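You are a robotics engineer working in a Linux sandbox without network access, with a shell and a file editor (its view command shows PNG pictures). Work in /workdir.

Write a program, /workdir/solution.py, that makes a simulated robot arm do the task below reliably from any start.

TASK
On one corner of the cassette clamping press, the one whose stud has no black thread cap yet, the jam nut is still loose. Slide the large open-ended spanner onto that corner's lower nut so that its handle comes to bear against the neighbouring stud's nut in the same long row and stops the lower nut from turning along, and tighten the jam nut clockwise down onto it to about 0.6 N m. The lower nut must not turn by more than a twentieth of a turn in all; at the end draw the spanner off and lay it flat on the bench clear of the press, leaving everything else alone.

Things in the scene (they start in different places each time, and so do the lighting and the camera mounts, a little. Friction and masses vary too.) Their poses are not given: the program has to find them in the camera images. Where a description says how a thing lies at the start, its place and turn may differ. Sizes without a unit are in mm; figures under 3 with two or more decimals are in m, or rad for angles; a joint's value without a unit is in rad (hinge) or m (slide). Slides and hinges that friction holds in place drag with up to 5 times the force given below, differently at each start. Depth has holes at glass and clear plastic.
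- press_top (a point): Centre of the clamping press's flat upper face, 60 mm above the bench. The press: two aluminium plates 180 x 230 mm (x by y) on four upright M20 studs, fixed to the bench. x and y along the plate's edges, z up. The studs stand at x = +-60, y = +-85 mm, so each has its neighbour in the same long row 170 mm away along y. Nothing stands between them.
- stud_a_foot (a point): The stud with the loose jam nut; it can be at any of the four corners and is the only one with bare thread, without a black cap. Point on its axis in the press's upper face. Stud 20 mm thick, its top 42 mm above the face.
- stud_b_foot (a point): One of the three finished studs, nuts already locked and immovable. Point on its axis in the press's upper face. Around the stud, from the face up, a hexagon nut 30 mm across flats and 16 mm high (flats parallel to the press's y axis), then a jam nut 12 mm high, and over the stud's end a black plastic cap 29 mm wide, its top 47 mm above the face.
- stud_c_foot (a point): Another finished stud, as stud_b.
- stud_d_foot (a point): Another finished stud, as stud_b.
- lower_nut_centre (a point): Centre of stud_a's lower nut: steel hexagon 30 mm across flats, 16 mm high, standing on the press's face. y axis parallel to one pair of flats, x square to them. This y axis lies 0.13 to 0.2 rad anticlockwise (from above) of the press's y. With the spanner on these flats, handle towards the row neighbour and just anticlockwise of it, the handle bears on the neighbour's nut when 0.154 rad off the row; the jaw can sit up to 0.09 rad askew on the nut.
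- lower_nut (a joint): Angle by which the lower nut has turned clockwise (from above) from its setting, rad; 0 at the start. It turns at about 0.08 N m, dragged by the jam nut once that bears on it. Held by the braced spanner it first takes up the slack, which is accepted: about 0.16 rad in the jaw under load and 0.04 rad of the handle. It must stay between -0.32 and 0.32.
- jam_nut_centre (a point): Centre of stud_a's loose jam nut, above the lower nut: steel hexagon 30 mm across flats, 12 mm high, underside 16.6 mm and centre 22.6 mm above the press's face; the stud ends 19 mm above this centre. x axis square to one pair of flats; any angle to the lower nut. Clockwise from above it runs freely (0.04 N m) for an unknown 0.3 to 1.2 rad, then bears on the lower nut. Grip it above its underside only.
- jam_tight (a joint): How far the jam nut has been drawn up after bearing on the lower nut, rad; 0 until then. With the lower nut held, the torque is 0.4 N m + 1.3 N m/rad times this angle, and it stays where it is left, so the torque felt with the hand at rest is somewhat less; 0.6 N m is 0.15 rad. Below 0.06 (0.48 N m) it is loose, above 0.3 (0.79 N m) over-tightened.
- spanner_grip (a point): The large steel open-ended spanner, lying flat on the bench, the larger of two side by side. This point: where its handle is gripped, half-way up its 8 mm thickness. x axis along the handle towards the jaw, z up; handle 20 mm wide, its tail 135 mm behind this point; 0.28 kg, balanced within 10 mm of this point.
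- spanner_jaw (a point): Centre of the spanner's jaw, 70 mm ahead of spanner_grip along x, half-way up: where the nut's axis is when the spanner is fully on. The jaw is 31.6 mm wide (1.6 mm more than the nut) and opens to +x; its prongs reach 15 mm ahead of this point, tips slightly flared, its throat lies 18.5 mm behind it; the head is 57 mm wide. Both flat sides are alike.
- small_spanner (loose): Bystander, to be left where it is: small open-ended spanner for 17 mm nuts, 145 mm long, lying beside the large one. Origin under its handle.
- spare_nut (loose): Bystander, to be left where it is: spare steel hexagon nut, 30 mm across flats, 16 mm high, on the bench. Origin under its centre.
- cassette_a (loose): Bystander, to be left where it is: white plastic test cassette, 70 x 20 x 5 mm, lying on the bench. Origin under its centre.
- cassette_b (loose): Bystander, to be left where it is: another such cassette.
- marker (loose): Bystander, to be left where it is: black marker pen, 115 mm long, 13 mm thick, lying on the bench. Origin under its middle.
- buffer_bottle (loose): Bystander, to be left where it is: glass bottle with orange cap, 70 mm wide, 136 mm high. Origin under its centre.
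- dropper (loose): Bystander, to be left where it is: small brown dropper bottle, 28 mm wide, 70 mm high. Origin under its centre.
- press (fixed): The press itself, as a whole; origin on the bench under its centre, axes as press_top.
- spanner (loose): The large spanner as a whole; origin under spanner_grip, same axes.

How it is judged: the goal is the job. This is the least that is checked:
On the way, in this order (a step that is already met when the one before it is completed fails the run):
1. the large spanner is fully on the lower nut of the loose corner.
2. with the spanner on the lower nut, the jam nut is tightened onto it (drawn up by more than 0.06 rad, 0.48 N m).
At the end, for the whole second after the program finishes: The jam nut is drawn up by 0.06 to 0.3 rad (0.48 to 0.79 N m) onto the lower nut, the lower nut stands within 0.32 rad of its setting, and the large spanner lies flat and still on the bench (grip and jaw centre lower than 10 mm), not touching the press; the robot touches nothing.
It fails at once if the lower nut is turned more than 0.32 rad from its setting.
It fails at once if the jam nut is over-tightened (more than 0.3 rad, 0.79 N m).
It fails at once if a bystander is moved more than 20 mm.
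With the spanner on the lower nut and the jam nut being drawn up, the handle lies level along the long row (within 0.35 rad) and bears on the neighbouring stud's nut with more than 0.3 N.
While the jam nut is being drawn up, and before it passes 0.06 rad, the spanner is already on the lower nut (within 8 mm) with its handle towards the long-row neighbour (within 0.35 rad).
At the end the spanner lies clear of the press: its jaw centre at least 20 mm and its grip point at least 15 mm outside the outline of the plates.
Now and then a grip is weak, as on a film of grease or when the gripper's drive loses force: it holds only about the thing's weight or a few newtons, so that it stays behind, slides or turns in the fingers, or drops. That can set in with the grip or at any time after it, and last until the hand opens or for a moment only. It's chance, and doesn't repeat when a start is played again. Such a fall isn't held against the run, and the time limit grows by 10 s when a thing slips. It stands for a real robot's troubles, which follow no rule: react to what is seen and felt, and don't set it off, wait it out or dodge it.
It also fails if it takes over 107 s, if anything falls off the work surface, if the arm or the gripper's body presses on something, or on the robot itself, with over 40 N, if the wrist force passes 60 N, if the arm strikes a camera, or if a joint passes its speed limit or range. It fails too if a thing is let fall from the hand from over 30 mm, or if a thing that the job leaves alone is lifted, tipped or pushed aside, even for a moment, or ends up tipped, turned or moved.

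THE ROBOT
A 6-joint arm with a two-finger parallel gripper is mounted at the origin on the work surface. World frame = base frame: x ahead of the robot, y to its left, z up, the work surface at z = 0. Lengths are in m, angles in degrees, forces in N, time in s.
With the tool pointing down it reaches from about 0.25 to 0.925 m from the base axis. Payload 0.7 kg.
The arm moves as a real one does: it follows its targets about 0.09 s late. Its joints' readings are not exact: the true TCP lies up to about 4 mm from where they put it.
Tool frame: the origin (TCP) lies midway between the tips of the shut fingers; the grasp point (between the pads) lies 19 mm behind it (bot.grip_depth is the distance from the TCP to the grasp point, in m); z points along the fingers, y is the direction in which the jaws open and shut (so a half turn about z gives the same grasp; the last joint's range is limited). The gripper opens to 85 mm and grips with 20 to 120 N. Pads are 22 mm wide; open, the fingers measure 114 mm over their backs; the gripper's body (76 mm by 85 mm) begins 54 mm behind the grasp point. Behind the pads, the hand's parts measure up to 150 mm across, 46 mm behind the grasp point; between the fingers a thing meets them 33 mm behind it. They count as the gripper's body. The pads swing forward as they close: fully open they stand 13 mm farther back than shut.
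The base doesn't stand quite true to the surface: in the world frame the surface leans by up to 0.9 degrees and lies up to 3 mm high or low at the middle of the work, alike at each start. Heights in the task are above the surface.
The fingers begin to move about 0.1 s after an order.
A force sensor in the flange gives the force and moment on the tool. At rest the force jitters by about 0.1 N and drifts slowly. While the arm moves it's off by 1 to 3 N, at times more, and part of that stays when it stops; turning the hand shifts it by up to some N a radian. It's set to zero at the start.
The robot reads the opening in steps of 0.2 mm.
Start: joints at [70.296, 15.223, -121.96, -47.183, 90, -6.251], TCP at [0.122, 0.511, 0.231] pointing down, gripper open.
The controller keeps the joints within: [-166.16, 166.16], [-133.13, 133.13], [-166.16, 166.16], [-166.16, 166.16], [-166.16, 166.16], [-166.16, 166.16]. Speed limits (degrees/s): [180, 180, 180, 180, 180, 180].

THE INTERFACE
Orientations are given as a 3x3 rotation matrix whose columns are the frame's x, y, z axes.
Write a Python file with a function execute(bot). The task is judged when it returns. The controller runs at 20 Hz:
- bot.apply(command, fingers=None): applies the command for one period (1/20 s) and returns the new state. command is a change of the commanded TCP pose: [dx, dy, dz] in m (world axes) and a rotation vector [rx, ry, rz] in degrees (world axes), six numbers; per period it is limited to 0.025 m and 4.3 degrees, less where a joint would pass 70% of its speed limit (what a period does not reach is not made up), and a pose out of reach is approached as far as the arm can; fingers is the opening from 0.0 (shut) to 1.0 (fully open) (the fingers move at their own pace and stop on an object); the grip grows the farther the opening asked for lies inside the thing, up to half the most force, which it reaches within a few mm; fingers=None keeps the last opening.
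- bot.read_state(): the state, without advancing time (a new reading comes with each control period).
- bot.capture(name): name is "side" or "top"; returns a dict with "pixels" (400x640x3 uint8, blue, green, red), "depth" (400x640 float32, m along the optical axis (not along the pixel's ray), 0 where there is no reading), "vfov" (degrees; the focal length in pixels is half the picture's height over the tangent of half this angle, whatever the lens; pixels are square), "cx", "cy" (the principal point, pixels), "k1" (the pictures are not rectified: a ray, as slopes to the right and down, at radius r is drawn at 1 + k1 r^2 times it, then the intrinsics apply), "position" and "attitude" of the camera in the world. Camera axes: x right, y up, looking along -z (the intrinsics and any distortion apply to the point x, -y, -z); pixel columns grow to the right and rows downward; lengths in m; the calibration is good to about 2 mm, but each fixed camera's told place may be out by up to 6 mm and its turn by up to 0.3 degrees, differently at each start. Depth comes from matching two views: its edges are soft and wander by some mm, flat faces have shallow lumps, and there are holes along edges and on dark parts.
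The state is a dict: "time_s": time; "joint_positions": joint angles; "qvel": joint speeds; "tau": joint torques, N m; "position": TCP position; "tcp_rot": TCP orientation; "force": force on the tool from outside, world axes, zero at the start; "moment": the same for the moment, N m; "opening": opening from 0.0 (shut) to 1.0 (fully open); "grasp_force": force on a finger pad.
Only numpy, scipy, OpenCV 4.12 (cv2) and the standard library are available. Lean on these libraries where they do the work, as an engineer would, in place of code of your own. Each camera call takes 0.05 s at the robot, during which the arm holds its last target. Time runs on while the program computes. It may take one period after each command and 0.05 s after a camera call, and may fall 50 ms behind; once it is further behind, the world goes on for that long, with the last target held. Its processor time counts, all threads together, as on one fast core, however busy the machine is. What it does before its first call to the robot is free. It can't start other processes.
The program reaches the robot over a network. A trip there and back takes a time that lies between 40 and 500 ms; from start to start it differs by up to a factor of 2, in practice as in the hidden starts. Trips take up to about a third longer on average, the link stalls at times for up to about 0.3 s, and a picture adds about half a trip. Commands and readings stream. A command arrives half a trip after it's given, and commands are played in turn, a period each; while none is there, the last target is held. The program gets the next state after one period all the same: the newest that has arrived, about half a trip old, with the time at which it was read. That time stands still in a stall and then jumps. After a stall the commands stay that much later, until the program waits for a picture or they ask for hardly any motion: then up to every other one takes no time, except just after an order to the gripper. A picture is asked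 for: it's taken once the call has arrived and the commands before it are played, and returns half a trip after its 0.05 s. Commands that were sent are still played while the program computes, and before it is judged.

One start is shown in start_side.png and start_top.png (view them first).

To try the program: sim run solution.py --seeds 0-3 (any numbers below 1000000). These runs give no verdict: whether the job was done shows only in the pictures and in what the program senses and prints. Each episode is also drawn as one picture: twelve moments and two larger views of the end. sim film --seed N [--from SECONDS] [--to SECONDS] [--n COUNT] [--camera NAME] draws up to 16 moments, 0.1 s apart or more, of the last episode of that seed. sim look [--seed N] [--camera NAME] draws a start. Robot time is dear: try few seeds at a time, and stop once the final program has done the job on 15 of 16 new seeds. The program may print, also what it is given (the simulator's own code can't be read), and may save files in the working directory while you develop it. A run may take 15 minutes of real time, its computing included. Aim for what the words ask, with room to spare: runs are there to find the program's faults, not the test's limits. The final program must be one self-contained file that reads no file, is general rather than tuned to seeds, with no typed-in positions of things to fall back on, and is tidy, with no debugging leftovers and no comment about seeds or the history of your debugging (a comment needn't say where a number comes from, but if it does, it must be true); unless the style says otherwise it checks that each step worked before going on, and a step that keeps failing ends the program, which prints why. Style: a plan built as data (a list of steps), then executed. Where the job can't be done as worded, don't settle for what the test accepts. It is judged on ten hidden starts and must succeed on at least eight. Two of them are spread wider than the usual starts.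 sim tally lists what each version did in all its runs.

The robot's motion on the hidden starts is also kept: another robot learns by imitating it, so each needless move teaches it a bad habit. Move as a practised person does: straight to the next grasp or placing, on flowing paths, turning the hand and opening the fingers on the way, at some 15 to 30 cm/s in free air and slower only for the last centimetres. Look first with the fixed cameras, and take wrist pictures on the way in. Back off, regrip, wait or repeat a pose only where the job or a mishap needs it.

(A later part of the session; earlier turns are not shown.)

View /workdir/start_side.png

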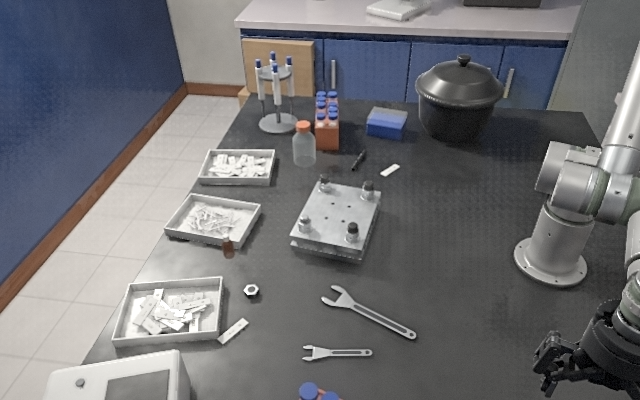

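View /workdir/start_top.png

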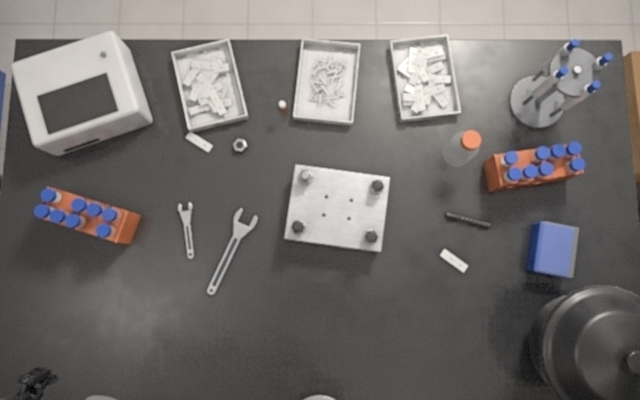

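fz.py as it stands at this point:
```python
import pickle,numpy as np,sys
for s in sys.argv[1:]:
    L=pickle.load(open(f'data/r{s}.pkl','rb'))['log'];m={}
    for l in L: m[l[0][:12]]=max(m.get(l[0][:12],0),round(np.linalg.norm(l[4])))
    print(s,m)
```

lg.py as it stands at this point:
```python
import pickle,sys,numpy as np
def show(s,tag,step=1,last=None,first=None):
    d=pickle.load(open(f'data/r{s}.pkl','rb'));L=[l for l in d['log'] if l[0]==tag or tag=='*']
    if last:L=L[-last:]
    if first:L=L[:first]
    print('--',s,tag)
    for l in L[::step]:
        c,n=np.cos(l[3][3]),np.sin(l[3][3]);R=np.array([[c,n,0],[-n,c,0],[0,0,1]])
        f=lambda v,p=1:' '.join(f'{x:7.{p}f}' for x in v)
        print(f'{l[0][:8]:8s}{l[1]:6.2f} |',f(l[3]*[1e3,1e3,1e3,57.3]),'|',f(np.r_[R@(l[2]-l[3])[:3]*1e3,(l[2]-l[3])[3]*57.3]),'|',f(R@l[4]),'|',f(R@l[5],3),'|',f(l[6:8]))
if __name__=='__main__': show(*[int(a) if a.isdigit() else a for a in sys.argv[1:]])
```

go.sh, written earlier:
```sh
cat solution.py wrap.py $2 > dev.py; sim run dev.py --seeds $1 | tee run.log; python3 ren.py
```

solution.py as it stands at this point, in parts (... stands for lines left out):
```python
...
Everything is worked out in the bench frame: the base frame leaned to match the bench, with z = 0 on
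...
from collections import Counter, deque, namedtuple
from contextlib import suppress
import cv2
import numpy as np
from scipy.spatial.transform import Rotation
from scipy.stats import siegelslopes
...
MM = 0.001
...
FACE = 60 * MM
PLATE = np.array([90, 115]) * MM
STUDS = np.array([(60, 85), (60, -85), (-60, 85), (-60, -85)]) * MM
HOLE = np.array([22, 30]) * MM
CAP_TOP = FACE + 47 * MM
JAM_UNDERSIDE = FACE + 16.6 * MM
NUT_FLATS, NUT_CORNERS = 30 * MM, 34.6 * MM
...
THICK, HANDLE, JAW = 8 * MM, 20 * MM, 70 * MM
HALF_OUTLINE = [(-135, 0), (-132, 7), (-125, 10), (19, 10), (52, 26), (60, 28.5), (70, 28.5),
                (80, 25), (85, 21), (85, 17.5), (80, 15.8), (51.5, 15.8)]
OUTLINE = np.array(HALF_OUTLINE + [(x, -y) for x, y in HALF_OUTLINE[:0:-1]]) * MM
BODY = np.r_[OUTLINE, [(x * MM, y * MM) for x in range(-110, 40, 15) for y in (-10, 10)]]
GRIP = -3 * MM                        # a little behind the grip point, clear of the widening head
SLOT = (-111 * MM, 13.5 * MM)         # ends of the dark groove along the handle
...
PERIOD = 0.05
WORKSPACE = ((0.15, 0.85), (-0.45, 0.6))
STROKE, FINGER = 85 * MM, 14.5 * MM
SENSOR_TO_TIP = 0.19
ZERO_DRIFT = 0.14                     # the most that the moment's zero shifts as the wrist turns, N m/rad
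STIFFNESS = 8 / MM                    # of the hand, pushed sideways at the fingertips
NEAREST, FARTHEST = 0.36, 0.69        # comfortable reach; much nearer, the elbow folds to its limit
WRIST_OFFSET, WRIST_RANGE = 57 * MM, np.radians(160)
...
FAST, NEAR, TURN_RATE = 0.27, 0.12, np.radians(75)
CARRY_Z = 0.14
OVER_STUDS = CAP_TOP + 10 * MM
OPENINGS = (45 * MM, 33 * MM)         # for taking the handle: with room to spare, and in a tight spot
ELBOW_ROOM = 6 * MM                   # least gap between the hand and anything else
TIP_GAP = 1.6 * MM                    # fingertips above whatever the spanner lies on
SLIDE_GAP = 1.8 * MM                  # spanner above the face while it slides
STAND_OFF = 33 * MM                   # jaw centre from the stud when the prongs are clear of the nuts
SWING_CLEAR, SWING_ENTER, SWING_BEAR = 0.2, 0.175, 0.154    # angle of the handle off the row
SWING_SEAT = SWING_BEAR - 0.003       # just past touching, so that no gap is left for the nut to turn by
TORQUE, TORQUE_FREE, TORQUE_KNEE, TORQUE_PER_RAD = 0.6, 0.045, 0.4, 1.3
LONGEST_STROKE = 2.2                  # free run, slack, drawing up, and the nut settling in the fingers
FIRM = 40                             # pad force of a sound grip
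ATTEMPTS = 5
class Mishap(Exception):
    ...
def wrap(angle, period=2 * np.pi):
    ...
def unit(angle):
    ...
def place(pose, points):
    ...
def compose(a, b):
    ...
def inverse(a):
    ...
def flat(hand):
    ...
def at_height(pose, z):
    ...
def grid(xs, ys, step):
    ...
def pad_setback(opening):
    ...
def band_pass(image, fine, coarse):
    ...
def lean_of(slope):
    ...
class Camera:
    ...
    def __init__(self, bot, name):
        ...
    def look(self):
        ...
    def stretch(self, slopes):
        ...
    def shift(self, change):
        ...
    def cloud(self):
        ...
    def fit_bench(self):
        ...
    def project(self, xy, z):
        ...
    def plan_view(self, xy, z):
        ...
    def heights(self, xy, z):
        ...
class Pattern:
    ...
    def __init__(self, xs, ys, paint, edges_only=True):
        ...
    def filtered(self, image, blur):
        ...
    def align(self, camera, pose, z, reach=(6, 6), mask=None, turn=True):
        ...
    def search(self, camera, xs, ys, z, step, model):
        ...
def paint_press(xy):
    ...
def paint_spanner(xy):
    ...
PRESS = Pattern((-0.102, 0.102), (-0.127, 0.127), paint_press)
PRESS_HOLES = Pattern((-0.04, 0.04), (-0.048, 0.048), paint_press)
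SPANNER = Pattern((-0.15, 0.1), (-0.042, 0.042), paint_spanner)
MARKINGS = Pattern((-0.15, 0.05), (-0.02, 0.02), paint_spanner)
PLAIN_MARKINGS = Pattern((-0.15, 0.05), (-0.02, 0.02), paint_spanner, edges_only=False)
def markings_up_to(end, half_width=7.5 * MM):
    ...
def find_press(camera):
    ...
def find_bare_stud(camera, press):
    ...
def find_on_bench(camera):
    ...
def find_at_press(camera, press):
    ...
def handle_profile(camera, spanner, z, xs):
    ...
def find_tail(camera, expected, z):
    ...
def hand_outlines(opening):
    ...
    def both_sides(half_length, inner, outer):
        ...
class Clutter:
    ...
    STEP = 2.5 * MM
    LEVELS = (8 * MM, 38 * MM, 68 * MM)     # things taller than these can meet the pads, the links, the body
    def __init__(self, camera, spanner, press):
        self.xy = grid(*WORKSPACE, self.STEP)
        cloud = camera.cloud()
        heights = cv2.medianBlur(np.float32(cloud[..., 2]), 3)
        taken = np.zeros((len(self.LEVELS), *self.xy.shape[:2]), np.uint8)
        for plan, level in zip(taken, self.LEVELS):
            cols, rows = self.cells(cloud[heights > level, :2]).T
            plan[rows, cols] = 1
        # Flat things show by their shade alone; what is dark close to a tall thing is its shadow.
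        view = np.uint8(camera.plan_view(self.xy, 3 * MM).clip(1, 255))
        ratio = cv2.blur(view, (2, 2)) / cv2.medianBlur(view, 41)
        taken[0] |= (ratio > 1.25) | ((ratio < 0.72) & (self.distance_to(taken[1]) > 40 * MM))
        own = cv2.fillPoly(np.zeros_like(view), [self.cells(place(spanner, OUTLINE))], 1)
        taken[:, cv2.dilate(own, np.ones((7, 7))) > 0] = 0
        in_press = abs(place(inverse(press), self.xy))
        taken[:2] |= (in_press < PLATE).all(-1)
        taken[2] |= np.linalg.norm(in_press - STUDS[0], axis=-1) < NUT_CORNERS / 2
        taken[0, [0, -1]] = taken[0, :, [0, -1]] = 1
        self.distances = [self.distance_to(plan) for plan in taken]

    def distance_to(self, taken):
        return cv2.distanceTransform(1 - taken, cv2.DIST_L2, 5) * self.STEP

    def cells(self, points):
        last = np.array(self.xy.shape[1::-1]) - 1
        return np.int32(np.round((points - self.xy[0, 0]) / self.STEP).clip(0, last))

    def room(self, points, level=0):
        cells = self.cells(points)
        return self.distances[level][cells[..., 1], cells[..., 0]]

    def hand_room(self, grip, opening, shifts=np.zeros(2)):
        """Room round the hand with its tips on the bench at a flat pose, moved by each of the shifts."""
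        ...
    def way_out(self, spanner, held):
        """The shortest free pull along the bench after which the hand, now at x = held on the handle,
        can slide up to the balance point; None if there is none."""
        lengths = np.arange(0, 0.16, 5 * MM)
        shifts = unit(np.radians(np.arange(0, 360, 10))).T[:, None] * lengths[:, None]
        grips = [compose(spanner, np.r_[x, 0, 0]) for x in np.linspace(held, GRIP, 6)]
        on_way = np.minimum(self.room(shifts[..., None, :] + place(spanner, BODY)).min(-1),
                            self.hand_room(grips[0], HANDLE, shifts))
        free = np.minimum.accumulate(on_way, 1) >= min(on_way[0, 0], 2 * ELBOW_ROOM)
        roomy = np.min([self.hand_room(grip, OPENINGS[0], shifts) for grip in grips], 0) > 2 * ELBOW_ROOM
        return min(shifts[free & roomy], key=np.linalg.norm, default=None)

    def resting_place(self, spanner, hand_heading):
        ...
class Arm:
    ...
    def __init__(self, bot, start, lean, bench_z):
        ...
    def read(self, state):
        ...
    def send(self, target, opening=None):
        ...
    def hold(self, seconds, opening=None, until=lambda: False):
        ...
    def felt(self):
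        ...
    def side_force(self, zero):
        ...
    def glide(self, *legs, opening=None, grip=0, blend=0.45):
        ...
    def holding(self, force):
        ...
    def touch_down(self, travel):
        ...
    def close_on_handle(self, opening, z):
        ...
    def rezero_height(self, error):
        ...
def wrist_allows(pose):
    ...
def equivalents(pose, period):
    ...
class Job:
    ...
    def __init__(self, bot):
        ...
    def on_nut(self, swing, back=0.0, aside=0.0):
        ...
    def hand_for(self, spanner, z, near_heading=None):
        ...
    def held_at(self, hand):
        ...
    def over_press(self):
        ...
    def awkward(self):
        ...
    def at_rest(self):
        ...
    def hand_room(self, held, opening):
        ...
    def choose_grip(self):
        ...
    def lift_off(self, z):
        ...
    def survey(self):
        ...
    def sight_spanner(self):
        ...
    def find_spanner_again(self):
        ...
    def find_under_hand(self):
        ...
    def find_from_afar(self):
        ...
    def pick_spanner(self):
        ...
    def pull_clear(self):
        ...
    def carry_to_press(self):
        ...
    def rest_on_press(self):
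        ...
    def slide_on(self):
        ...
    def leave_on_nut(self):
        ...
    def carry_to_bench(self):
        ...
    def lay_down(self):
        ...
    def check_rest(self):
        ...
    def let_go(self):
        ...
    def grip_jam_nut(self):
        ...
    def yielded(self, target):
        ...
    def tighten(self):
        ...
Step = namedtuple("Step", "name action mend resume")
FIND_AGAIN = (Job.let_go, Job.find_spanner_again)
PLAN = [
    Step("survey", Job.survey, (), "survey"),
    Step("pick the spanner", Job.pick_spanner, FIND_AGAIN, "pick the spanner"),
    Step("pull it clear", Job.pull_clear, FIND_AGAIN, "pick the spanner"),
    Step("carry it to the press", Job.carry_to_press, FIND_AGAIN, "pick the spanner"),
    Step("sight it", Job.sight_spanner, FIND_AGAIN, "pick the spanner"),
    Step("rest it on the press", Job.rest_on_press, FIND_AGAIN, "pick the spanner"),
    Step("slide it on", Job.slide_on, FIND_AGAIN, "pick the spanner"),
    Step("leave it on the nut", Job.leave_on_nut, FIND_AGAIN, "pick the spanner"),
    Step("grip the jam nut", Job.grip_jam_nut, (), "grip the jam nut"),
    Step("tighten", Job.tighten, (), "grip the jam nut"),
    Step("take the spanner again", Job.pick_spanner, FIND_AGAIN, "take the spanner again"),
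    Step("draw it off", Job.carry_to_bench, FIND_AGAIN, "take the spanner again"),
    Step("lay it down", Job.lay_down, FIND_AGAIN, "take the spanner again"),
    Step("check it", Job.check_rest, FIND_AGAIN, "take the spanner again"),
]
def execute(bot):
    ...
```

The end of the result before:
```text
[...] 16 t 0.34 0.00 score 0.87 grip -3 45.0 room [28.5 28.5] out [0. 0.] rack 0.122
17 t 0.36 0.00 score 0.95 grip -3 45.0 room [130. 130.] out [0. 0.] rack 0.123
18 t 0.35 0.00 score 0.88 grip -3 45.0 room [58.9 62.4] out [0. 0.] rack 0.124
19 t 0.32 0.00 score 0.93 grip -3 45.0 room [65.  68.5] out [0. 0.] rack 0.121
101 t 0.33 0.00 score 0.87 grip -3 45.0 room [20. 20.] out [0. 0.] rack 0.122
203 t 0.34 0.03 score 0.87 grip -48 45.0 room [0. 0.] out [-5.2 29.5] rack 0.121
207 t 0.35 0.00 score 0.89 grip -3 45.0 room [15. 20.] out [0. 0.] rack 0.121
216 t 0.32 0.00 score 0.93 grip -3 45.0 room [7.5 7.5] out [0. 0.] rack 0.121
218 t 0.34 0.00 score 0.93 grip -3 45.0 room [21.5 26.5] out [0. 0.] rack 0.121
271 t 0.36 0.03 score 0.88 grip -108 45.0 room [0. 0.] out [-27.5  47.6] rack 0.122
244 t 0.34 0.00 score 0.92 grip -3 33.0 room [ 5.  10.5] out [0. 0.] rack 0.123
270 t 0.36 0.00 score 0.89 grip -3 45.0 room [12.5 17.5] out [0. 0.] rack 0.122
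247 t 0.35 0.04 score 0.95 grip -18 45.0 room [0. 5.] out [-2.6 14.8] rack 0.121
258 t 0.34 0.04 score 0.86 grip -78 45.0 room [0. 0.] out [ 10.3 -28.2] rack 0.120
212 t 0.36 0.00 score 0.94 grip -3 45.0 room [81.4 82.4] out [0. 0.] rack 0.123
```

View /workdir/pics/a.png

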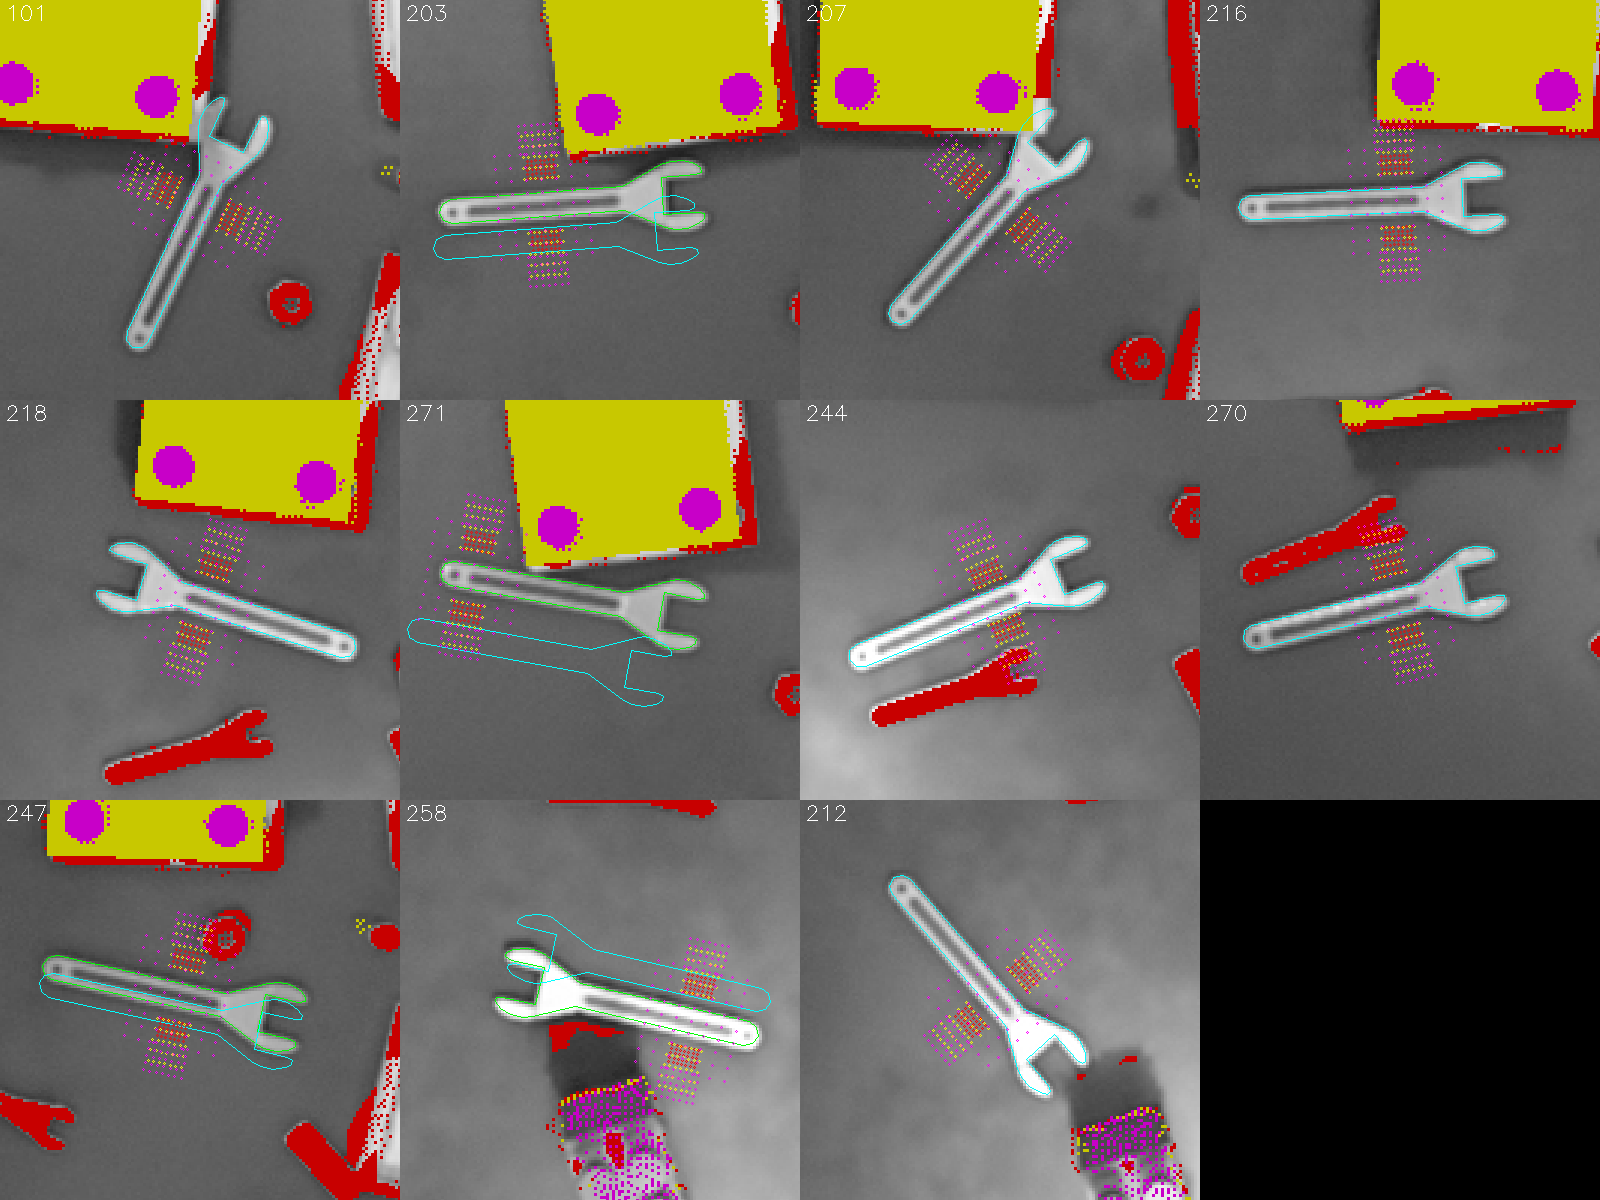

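```bash
cd /workdir && python3 - <<'E'
s=open('/workdir/solution.py').read()
def R(a,b):
    global s
    assert s.count(a)==1,a
    s=s.replace(a,b)
R("taken = np.zeros((len(self.LEVELS), *self.xy.shape[:2]), np.uint8)","taken = np.zeros((len(self.LEVELS) + 1, *self.xy.shape[:2]), np.uint8)")
R('''        # Flat things show by their shade alone; what is dark close to a tall thing is its shadow.
''','''        # Flat things show by their shade alone. What is dark close to a tall thing is most likely its
        # shadow: that counts only on the last plan, of everything that is seen.
''')
R('''        taken[0] |= (ratio > 1.25) | ((ratio < 0.72) & (self.distance_to(taken[1]) > 40 * MM))
''','''        taken[0] |= (ratio > 1.25) | ((ratio < 0.72) & (self.distance_to(taken[1]) > 70 * MM))
        taken[-1] = ratio < 0.72
''')
R('''        taken[0, [0, -1]] = taken[0, :, [0, -1]] = 1
''','''        taken[0, [0, -1]] = taken[0, :, [0, -1]] = 1
        taken[-1] |= taken[0]
''')
R("def room(self, points, level=0):","def room(self, points, level=-1):")
R("self.room(shifts[..., None, :] + place(spanner, BODY)).min(-1)","self.room(shifts[..., None, :] + place(spanner, BODY), 0).min(-1)")
open('/workdir/solution.py','w').write(s)
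E
python3 off.py 101 203 207 216 218 271 244 270 247 258 212; bash go.sh 203,216,271,244,247,258,207; python3 fz.py 203 216 271 244 247 258 207
```

```text
101 t 0.36 0.00 score 0.87 grip -3 45.0 room [20. 20.] out [0. 0.] rack 0.122
203 t 0.35 0.04 score 0.87 grip -48 45.0 room [0. 0.] out [-5.2 29.5] rack 0.121
207 t 0.35 0.00 score 0.89 grip -3 45.0 room [15. 20.] out [0. 0.] rack 0.121
216 t 0.33 0.00 score 0.93 grip -3 45.0 room [7.5 7.5] out [0. 0.] rack 0.121
218 t 0.34 0.00 score 0.93 grip -3 45.0 room [21.5 26.5] out [0. 0.] rack 0.121
271 t 0.38 0.03 score 0.88 grip -108 45.0 room [0. 0.] out [-27.5  47.6] rack 0.122
244 t 0.36 0.00 score 0.92 grip -3 33.0 room [ 5.  10.5] out [0. 0.] rack 0.123
270 t 0.36 0.00 score 0.89 grip -3 45.0 room [12.5 17.5] out [0. 0.] rack 0.122
247 t 0.34 0.04 score 0.95 grip -18 45.0 room [0. 5.] out [-2.6 14.8] rack 0.121
258 t 0.35 0.04 score 0.86 grip -78 45.0 room [5.5 5.5] out [  8.6 -23.5] rack 0.120
212 t 0.35 0.00 score 0.94 grip -3 45.0 room [90.5 90.5] out [0. 0.] rack 0.123
seed 203: ran (32.08 s, 0.33 s of it while the program computed)
   {'wrist_N': 24.89, 'joint_speed': 0.49}
    [0.8 pick_spanner] dz 0.4 [6.1 pull_clear] [9.1 carry_to_press] tail [-0.92  1.69 -0.23] [11.9 rest_on_press] dz 1.3 [13.5 slide_on] [15.8 leave_on_nut] tail [ 0.02 -1.38 -0.08] [16.5 grip_jam_nut] [20.8 tighten] jam nut tightened to 0.61 N m
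    [23.5 pick_spanner] [26.1 carry_to_bench] [28.9 lay_down] done
    key 381407
seed 216: ran (33.81 s, 0.32 s of it while the program computed)
   {'wrist_N': 21.03, 'joint_speed': 0.48}
    [1.0 pick_spanner] dz -0.1 [6.5 carry_to_press] tail [-5.36  3.23 -0.01] [9.5 rest_on_press] dz -0.3 [11.7 slide_on] [15.4 leave_on_nut] tail [ 0.3   0.01 -0.03] [16.2 grip_jam_nut] [20.4 tighten] jam nut tightened to 0.59 N m
    [24.9 pick_spanner] [27.2 carry_to_bench] [30.5 lay_down] done
    key 378085
seed 271: ran (33.05 s, 0.35 s of it while the program computed)
   {'wrist_N': 17.55, 'joint_speed': 0.51}
    [0.9 pick_spanner] dz -0.3 [6.2 pull_clear] [9.9 carry_to_press] tail [-12.23  -5.31   0.06] [12.6 rest_on_press] dz 0.7 [14.3 slide_on] [16.9 leave_on_nut] tail [ 0.16 -2.05 -0.32] [17.6 grip_jam_nut] [21.7 tighten] jam nut tightened to 0.63 N m
    [24.5 pick_spanner] [27.2 carry_to_bench] [29.9 lay_down] done
    key 347859
seed 244: ran (39.62 s, 0.83 s of it while the program computed)
   {'wrist_N': 22.07, 'joint_speed': 0.51}
    [0.8 pick_spanner] dz 0.2 [5.5 carry_to_press] tail [-6.17 -1.26  0.06] [8.8 rest_on_press] dz -0.1 [10.6 slide_on] [12.8 leave_on_nut] tail [ 0.43 -1.39  0.06] [13.5 grip_jam_nut] [17.2 tighten] jam nut tightened to 0.61 N m
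    [19.5 pick_spanner] [22.2 carry_to_bench] draw it off: the spanner slips in the fingers
    [23.6 let_go] [24.1 find_spanner_again] [28.0 pick_spanner] dz 0.3 [33.4 carry_to_bench] [36.3 lay_down] done
    key 380027
seed 247: ran (33.42 s, 0.3 s of it while the program computed)
   {'wrist_N': 20.41, 'joint_speed': 0.51}
    [0.8 pick_spanner] dz -4.8 [7.0 pull_clear] [9.6 carry_to_press] tail [ 1.99  1.77 -0.08] [12.3 rest_on_press] dz 0.7 [13.9 slide_on] [16.8 leave_on_nut] tail [ 0.57 -0.07 -0.13] [17.4 grip_jam_nut] [21.7 tighten] jam nut tightened to 0.59 N m
    [24.6 pick_spanner] [27.1 carry_to_bench] [30.4 lay_down] done
    key 342884
seed 258: ran (33.44 s, 0.32 s of it while the program computed)
   {'wrist_N': 14.3, 'joint_speed': 0.49}
    [0.9 pick_spanner] dz -0.3 [6.1 pull_clear] [9.3 carry_to_press] tail [ 3.17 -4.91 -0.59] [12.4 rest_on_press] dz 1.9 [13.8 slide_on] [16.8 leave_on_nut] tail [ 0.   -1.68 -0.32] [17.6 grip_jam_nut] [21.6 tighten] jam nut tightened to 0.60 N m
    [24.4 pick_spanner] [27.2 carry_to_bench] [30.1 lay_down] done
    key 381592
seed 207: ran (49.53 s, 0.57 s of it while the program computed)
   {'wrist_N': 34.49, 'joint_speed': 0.47}
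    [0.8 pick_spanner] dz 0.2 [6.2 carry_to_press] carry it to the press: the spanner slips in the fingers
    [6.9 let_go] [7.4 find_spanner_again] [10.8 pick_spanner] dz 0.1 [15.7 carry_to_press] tail [-2.99 -3.73  0.7 ] [19.0 rest_on_press] dz 4.0 [20.2 slide_on] slide it on: the jaw does not go onto the nut
    [23.6 let_go] tail [ 0.18 -3.36  0.13] [25.2 pick_spanner] dz -4.2 [28.2 carry_to_press] tail [-0.56  2.64 -0.04] [30.1 rest_on_press] dz 1.8 [31.4 slide_on] [33.8 leave_on_nut] tail [ 0.21 -0.3   0.03] [34.5 grip_jam_nut] [38.1 tighten] jam nut tightened to 0.60 N m
    [41.0 pick_spanner] [43.3 carry_to_bench] [46.6 lay_down] done
    key 374613
7 run
203 {'pick_spanner': 26, 'pull_clear': 6, 'carry_to_pre': 7, 'rest_on_pres': 6, 'slide_on': 9, 'leave_on_nut': 8, 'grip_jam_nut': 19, 'tighten': 19, 'carry_to_ben': 21, 'lay_down': 9}
216 {'pick_spanner': 25, 'carry_to_pre': 9, 'rest_on_pres': 5, 'slide_on': 9, 'leave_on_nut': 7, 'grip_jam_nut': 15, 'tighten': 18, 'carry_to_ben': 16, 'lay_down': 12}
271 {'pick_spanner': 19, 'pull_clear': 7, 'carry_to_pre': 8, 'rest_on_pres': 6, 'slide_on': 9, 'leave_on_nut': 8, 'grip_jam_nut': 17, 'tighten': 18, 'carry_to_ben': 17, 'lay_down': 11}
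244 {'pick_spanner': 22, 'carry_to_pre': 7, 'rest_on_pres': 4, 'slide_on': 12, 'leave_on_nut': 6, 'grip_jam_nut': 13, 'tighten': 16, 'carry_to_ben': 14, 'let_go': 6, 'find_spanner': 8, 'lay_down': 15}
247 {'pick_spanner': 22, 'pull_clear': 10, 'carry_to_pre': 10, 'rest_on_pres': 3, 'slide_on': 7, 'leave_on_nut': 4, 'grip_jam_nut': 19, 'tighten': 19, 'carry_to_ben': 18, 'lay_down': 11}
258 {'pick_spanner': 20, 'pull_clear': 3, 'carry_to_pre': 7, 'rest_on_pres': 8, 'slide_on': 11, 'leave_on_nut': 11, 'grip_jam_nut': 15, 'tighten': 17, 'carry_to_ben': 16, 'lay_down': 17}
207 {'pick_spanner': 17, 'carry_to_pre': 39, 'let_go': 29, 'find_spanner': 6, 'rest_on_pres': 8, 'slide_on': 27, 'leave_on_nut': 5, 'grip_jam_nut': 13, 'tighten': 15, 'carry_to_ben': 13, 'lay_down': 11}
```

```bash
cd /workdir && sim film --seed 207 --from 5.5 --to 9 --n 12 --camera side; python3 lg.py 207 carry_to_press 1 | head -30; python3 lg.py 207 let_go 1 | head -14;  python3 - <<'E'
import pickle,numpy as np,cv2
from solution import *
for n in (207,101):
    d=pickle.load(open(f'data/s{n}.pkl','rb'))
    class B:
        def read_state(s): return d['s']
        def capture(s,n): return d[n+'0']
    j=Job(B());j.survey();print(n,(abs(place(compose(inverse(j.press),j.spanner),OUTLINE))-PLATE).max(1).min())
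    c=j.side.project(j.spanner[None,None,:2],0)[0][0,0].astype(int)
    cv2.imwrite(f'pics/s{n}.png',cv2.resize(d['side0']['pixels'][c[1]-70:c[1]+50,c[0]-70:c[0]+110],None,fx=5,fy=5,interpolation=cv2.INTER_CUBIC))
cv2.imwrite('pics/a.png',np.vstack([cv2.imread(f'pics/s{n}.png') for n in (207,101)]))
E
```

View /workdir/pics/a.png

```text
picture: /workdir/pics/part_0_207.png
-- 207 carry_to_press
carry_to  6.18 |   583.2   102.4     3.1   -48.1 |    -0.2    -0.8     0.2     0.0 |    -1.6    -2.9    -7.0 |  -0.011  -0.064   0.067 |    17.4    59.7
carry_to  6.23 |   583.2   102.4     3.2   -48.1 |    -0.2    -0.8     0.9     0.0 |    -1.5    -2.9    -7.8 |   0.019  -0.056   0.075 |    17.4    59.6
carry_to  6.28 |   583.2   102.4     3.2   -48.1 |    -0.2    -0.7     3.1     0.0 |    -1.1    -2.7    -7.8 |   0.106  -0.143   0.099 |    17.4    59.6
carry_to  6.33 |   583.0   102.3     3.1   -48.1 |    -0.1    -0.6     7.2     0.0 |     0.0    -2.7    -7.6 |   0.095  -0.345   0.139 |    17.4    59.7
carry_to  6.38 |   583.0   102.3     3.3   -48.1 |    -0.1    -0.5    13.4     0.0 |    -0.0    -2.3    -8.2 |   0.134  -0.398   0.145 |    17.4    59.6
carry_to  6.43 |   582.8   102.3     3.9   -48.1 |     0.0    -0.4    21.3     0.0 |     2.2    -2.0   -12.3 |   0.371  -0.725   0.199 |    17.4    59.2
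carry_to  6.47 |   582.4   102.2     4.8   -48.1 |     0.2    -0.1    30.8     0.0 |     5.1     0.3   -18.5 |   0.823  -1.256   0.311 |    17.4    59.0
carry_to  6.53 |   581.7   102.0     6.8   -48.1 |     0.5     0.6    40.5     0.1 |     5.0     4.2   -26.2 |   1.500  -1.123   0.362 |    17.4    59.7
carry_to  6.58 |   580.6   101.7    10.4   -48.2 |     1.0     1.6    49.4     0.1 |     9.4     5.6   -32.5 |   1.758  -2.008   0.381 |    17.1    59.5
carry_to  6.62 |   579.8   101.1    16.3   -48.2 |     1.2     2.6    56.0     0.1 |    12.1     3.8   -37.1 |   1.606  -2.507   0.340 |    16.7    58.0
carry_to  6.68 |   581.4   101.5    28.9   -48.2 |     0.4     1.2    56.1     0.1 |    -2.0    -4.0    -1.9 |  -0.176  -0.011   0.062 |     8.9     0.0
carry_to  6.73 |   582.7   101.7    42.0   -48.2 |    -0.3     0.1    51.7     0.1 |    -0.4    -3.7    -1.6 |  -0.107  -0.006   0.068 |     1.2     0.0
carry_to  6.78 |   583.1   101.8    53.1   -48.2 |    -0.6    -0.3    45.7     0.1 |    -0.7    -4.8    -2.0 |  -0.090   0.001   0.057 |     0.0     0.0
carry_to  6.83 |   582.8   101.9    68.2   -48.2 |    -0.3    -0.1    33.1     0.1 |    -3.8    -3.3     0.0 |  -0.073   0.052   0.060 |     0.0     0.0
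carry_to 15.71 |   570.2    98.5     2.2   -34.6 |     0.1    -0.3     1.1     0.0 |    -1.9    -3.5    -6.0 |  -0.080   0.123   0.036 |    17.6    60.7
carry_to 15.75 |   570.2    98.5     2.5   -34.6 |     0.1    -0.4     1.7     0.0 |    -1.7    -3.2    -6.5 |  -0.047   0.188   0.026 |    17.6    60.7
carry_to 15.80 |   570.3    98.5     2.6   -34.6 |     0.1    -0.4     3.7     0.0 |    -2.4    -3.3    -7.2 |  -0.047   0.231   0.024 |    17.6    60.6
carry_to 15.85 |   570.3    98.5     2.7   -34.6 |     0.1    -0.4     7.6     0.0 |    -3.1    -3.3    -7.6 |  -0.051   0.311   0.024 |    17.6    60.6
carry_to 15.90 |   570.3    98.5     2.9   -34.6 |     0.1    -0.4    13.7     0.0 |    -3.3    -2.8    -8.1 |  -0.034   0.353   0.013 |    17.6    60.5
carry_to 15.95 |   570.3    98.5     3.4   -34.6 |     0.1    -0.4    21.8     0.0 |    -2.0    -3.2    -9.8 |   0.021   0.313   0.013 |    17.6    60.3
carry_to 16.01 |   570.0    98.4     5.0   -34.6 |     0.2    -0.2    30.7     0.0 |     2.0    -2.6   -16.7 |   0.233  -0.364   0.103 |    17.6    59.7
carry_to 16.05 |   569.7    98.2     7.1   -34.6 |     0.4     0.2    40.3     0.0 |     3.1    -1.7   -19.7 |   0.476  -0.635   0.264 |    17.6    59.7
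carry_to 16.11 |   569.3    97.8    12.5   -34.7 |     0.5     0.7    47.3     0.1 |     8.8    -3.2   -26.5 |   0.578  -1.528   0.251 |    17.4    59.6
carry_to 16.15 |   569.2    97.3    18.2   -34.7 |     0.3     1.2    54.2     0.1 |    10.0    -2.4   -32.5 |   0.807  -1.932   0.229 |    17.4    60.3
carry_to 16.21 |   568.9    97.6    28.9   -34.7 |     0.7     1.1    56.0     0.1 |    -4.6     1.3    -7.6 |   0.728   0.821   0.368 |    17.1    59.7
carry_to 16.25 |   570.6    97.9    40.0   -34.7 |    -0.4    -0.2    57.4     0.2 |    -1.3    -1.1    -5.4 |   0.524  -0.310   0.263 |    17.1    61.6
carry_to 16.31 |   571.2    98.0    55.5   -34.7 |    -0.6    -0.9    53.6     0.4 |    -1.6    -1.1    -8.4 |   0.322   0.308   0.149 |    17.1    60.8
carry_to 16.36 |   570.7    98.1    68.2   -34.7 |     0.5    -1.3    51.2     1.1 |    -3.5     2.8    -5.2 |   0.839   0.117   0.332 |    17.1    60.7
carry_to 16.41 |   570.0    97.9    81.0   -34.7 |     2.1    -1.8    46.7     2.3 |    -3.7    -1.9    -3.5 |   0.011  -0.032   0.058 |    17.1    60.7
-- 207 let_go
let_go    6.88 |   582.0   101.9    80.5   -48.2 |     0.2     0.5    20.9     0.1 |    -2.2    -2.8     0.8 |  -0.085   0.028   0.066 |     0.0     0.0
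let_go    6.93 |   581.3   101.8    90.8   -48.2 |     0.7     1.0    10.5     0.1 |    -2.5    -4.6     0.6 |  -0.113   0.053   0.069 |     0.0     0.0
let_go    6.97 |   581.2   101.9    97.1   -48.2 |     0.8     1.1     4.2     0.1 |    -1.6    -3.8     0.3 |  -0.103   0.029   0.048 |     0.0     0.0
let_go    7.03 |   581.5   101.9   102.1   -48.2 |     0.6     0.9    -0.7     0.1 |    -2.2    -2.2     0.2 |  -0.083   0.035   0.057 |     0.0     0.0
let_go    7.08 |   581.7   101.9   103.0   -48.2 |     0.5     0.7    -1.7     0.1 |    -2.0    -3.0     0.3 |  -0.092   0.029   0.058 |     0.0     0.0
let_go    7.13 |   581.6   101.9   102.9   -48.2 |     0.6     0.8    -1.5     0.1 |    -2.0    -3.5    -1.0 |  -0.103   0.043   0.061 |     0.0     0.0
let_go    7.18 |   581.7   101.9   102.9   -48.2 |     0.4     0.6    -1.6     0.1 |    -1.9    -3.6    -0.5 |  -0.109   0.033   0.065 |     0.0     0.0
let_go    7.23 |   582.0   102.0   103.1   -48.2 |     0.3     0.4    -1.8     0.1 |    -2.1    -3.5    -1.4 |  -0.106   0.022   0.066 |     0.0     0.0
let_go    7.28 |   582.3   102.0   103.3   -48.2 |     0.1     0.2    -1.9     0.1 |    -1.8    -3.3    -1.3 |  -0.098   0.039   0.063 |     1.4     0.0
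let_go    7.33 |   582.5   102.0   103.4   -48.2 |    -0.0     0.0    -2.1     0.1 |    -2.1    -3.6    -0.6 |  -0.097   0.050   0.071 |     8.2     0.0
let_go   23.61 |   598.0   -79.0    67.4   101.8 |     0.0     6.9    -4.0    -0.1 |   -14.4   -23.0    -5.9 |  -4.486   2.650   0.021 |    17.1    57.7
let_go   23.65 |   597.9   -79.0    67.4   101.8 |     0.0     6.9    -4.0    -0.2 |   -15.2   -23.1    -5.7 |  -4.461   2.684   0.004 |    17.1    57.8
let_go   23.70 |   597.9   -79.0    67.5   101.8 |     0.0     6.9    -4.1    -0.2 |   -15.4   -22.9    -5.9 |  -4.534   2.721   0.017 |    17.1    57.7
207 -0.004569208129678579
101 0.007744761133033989
```

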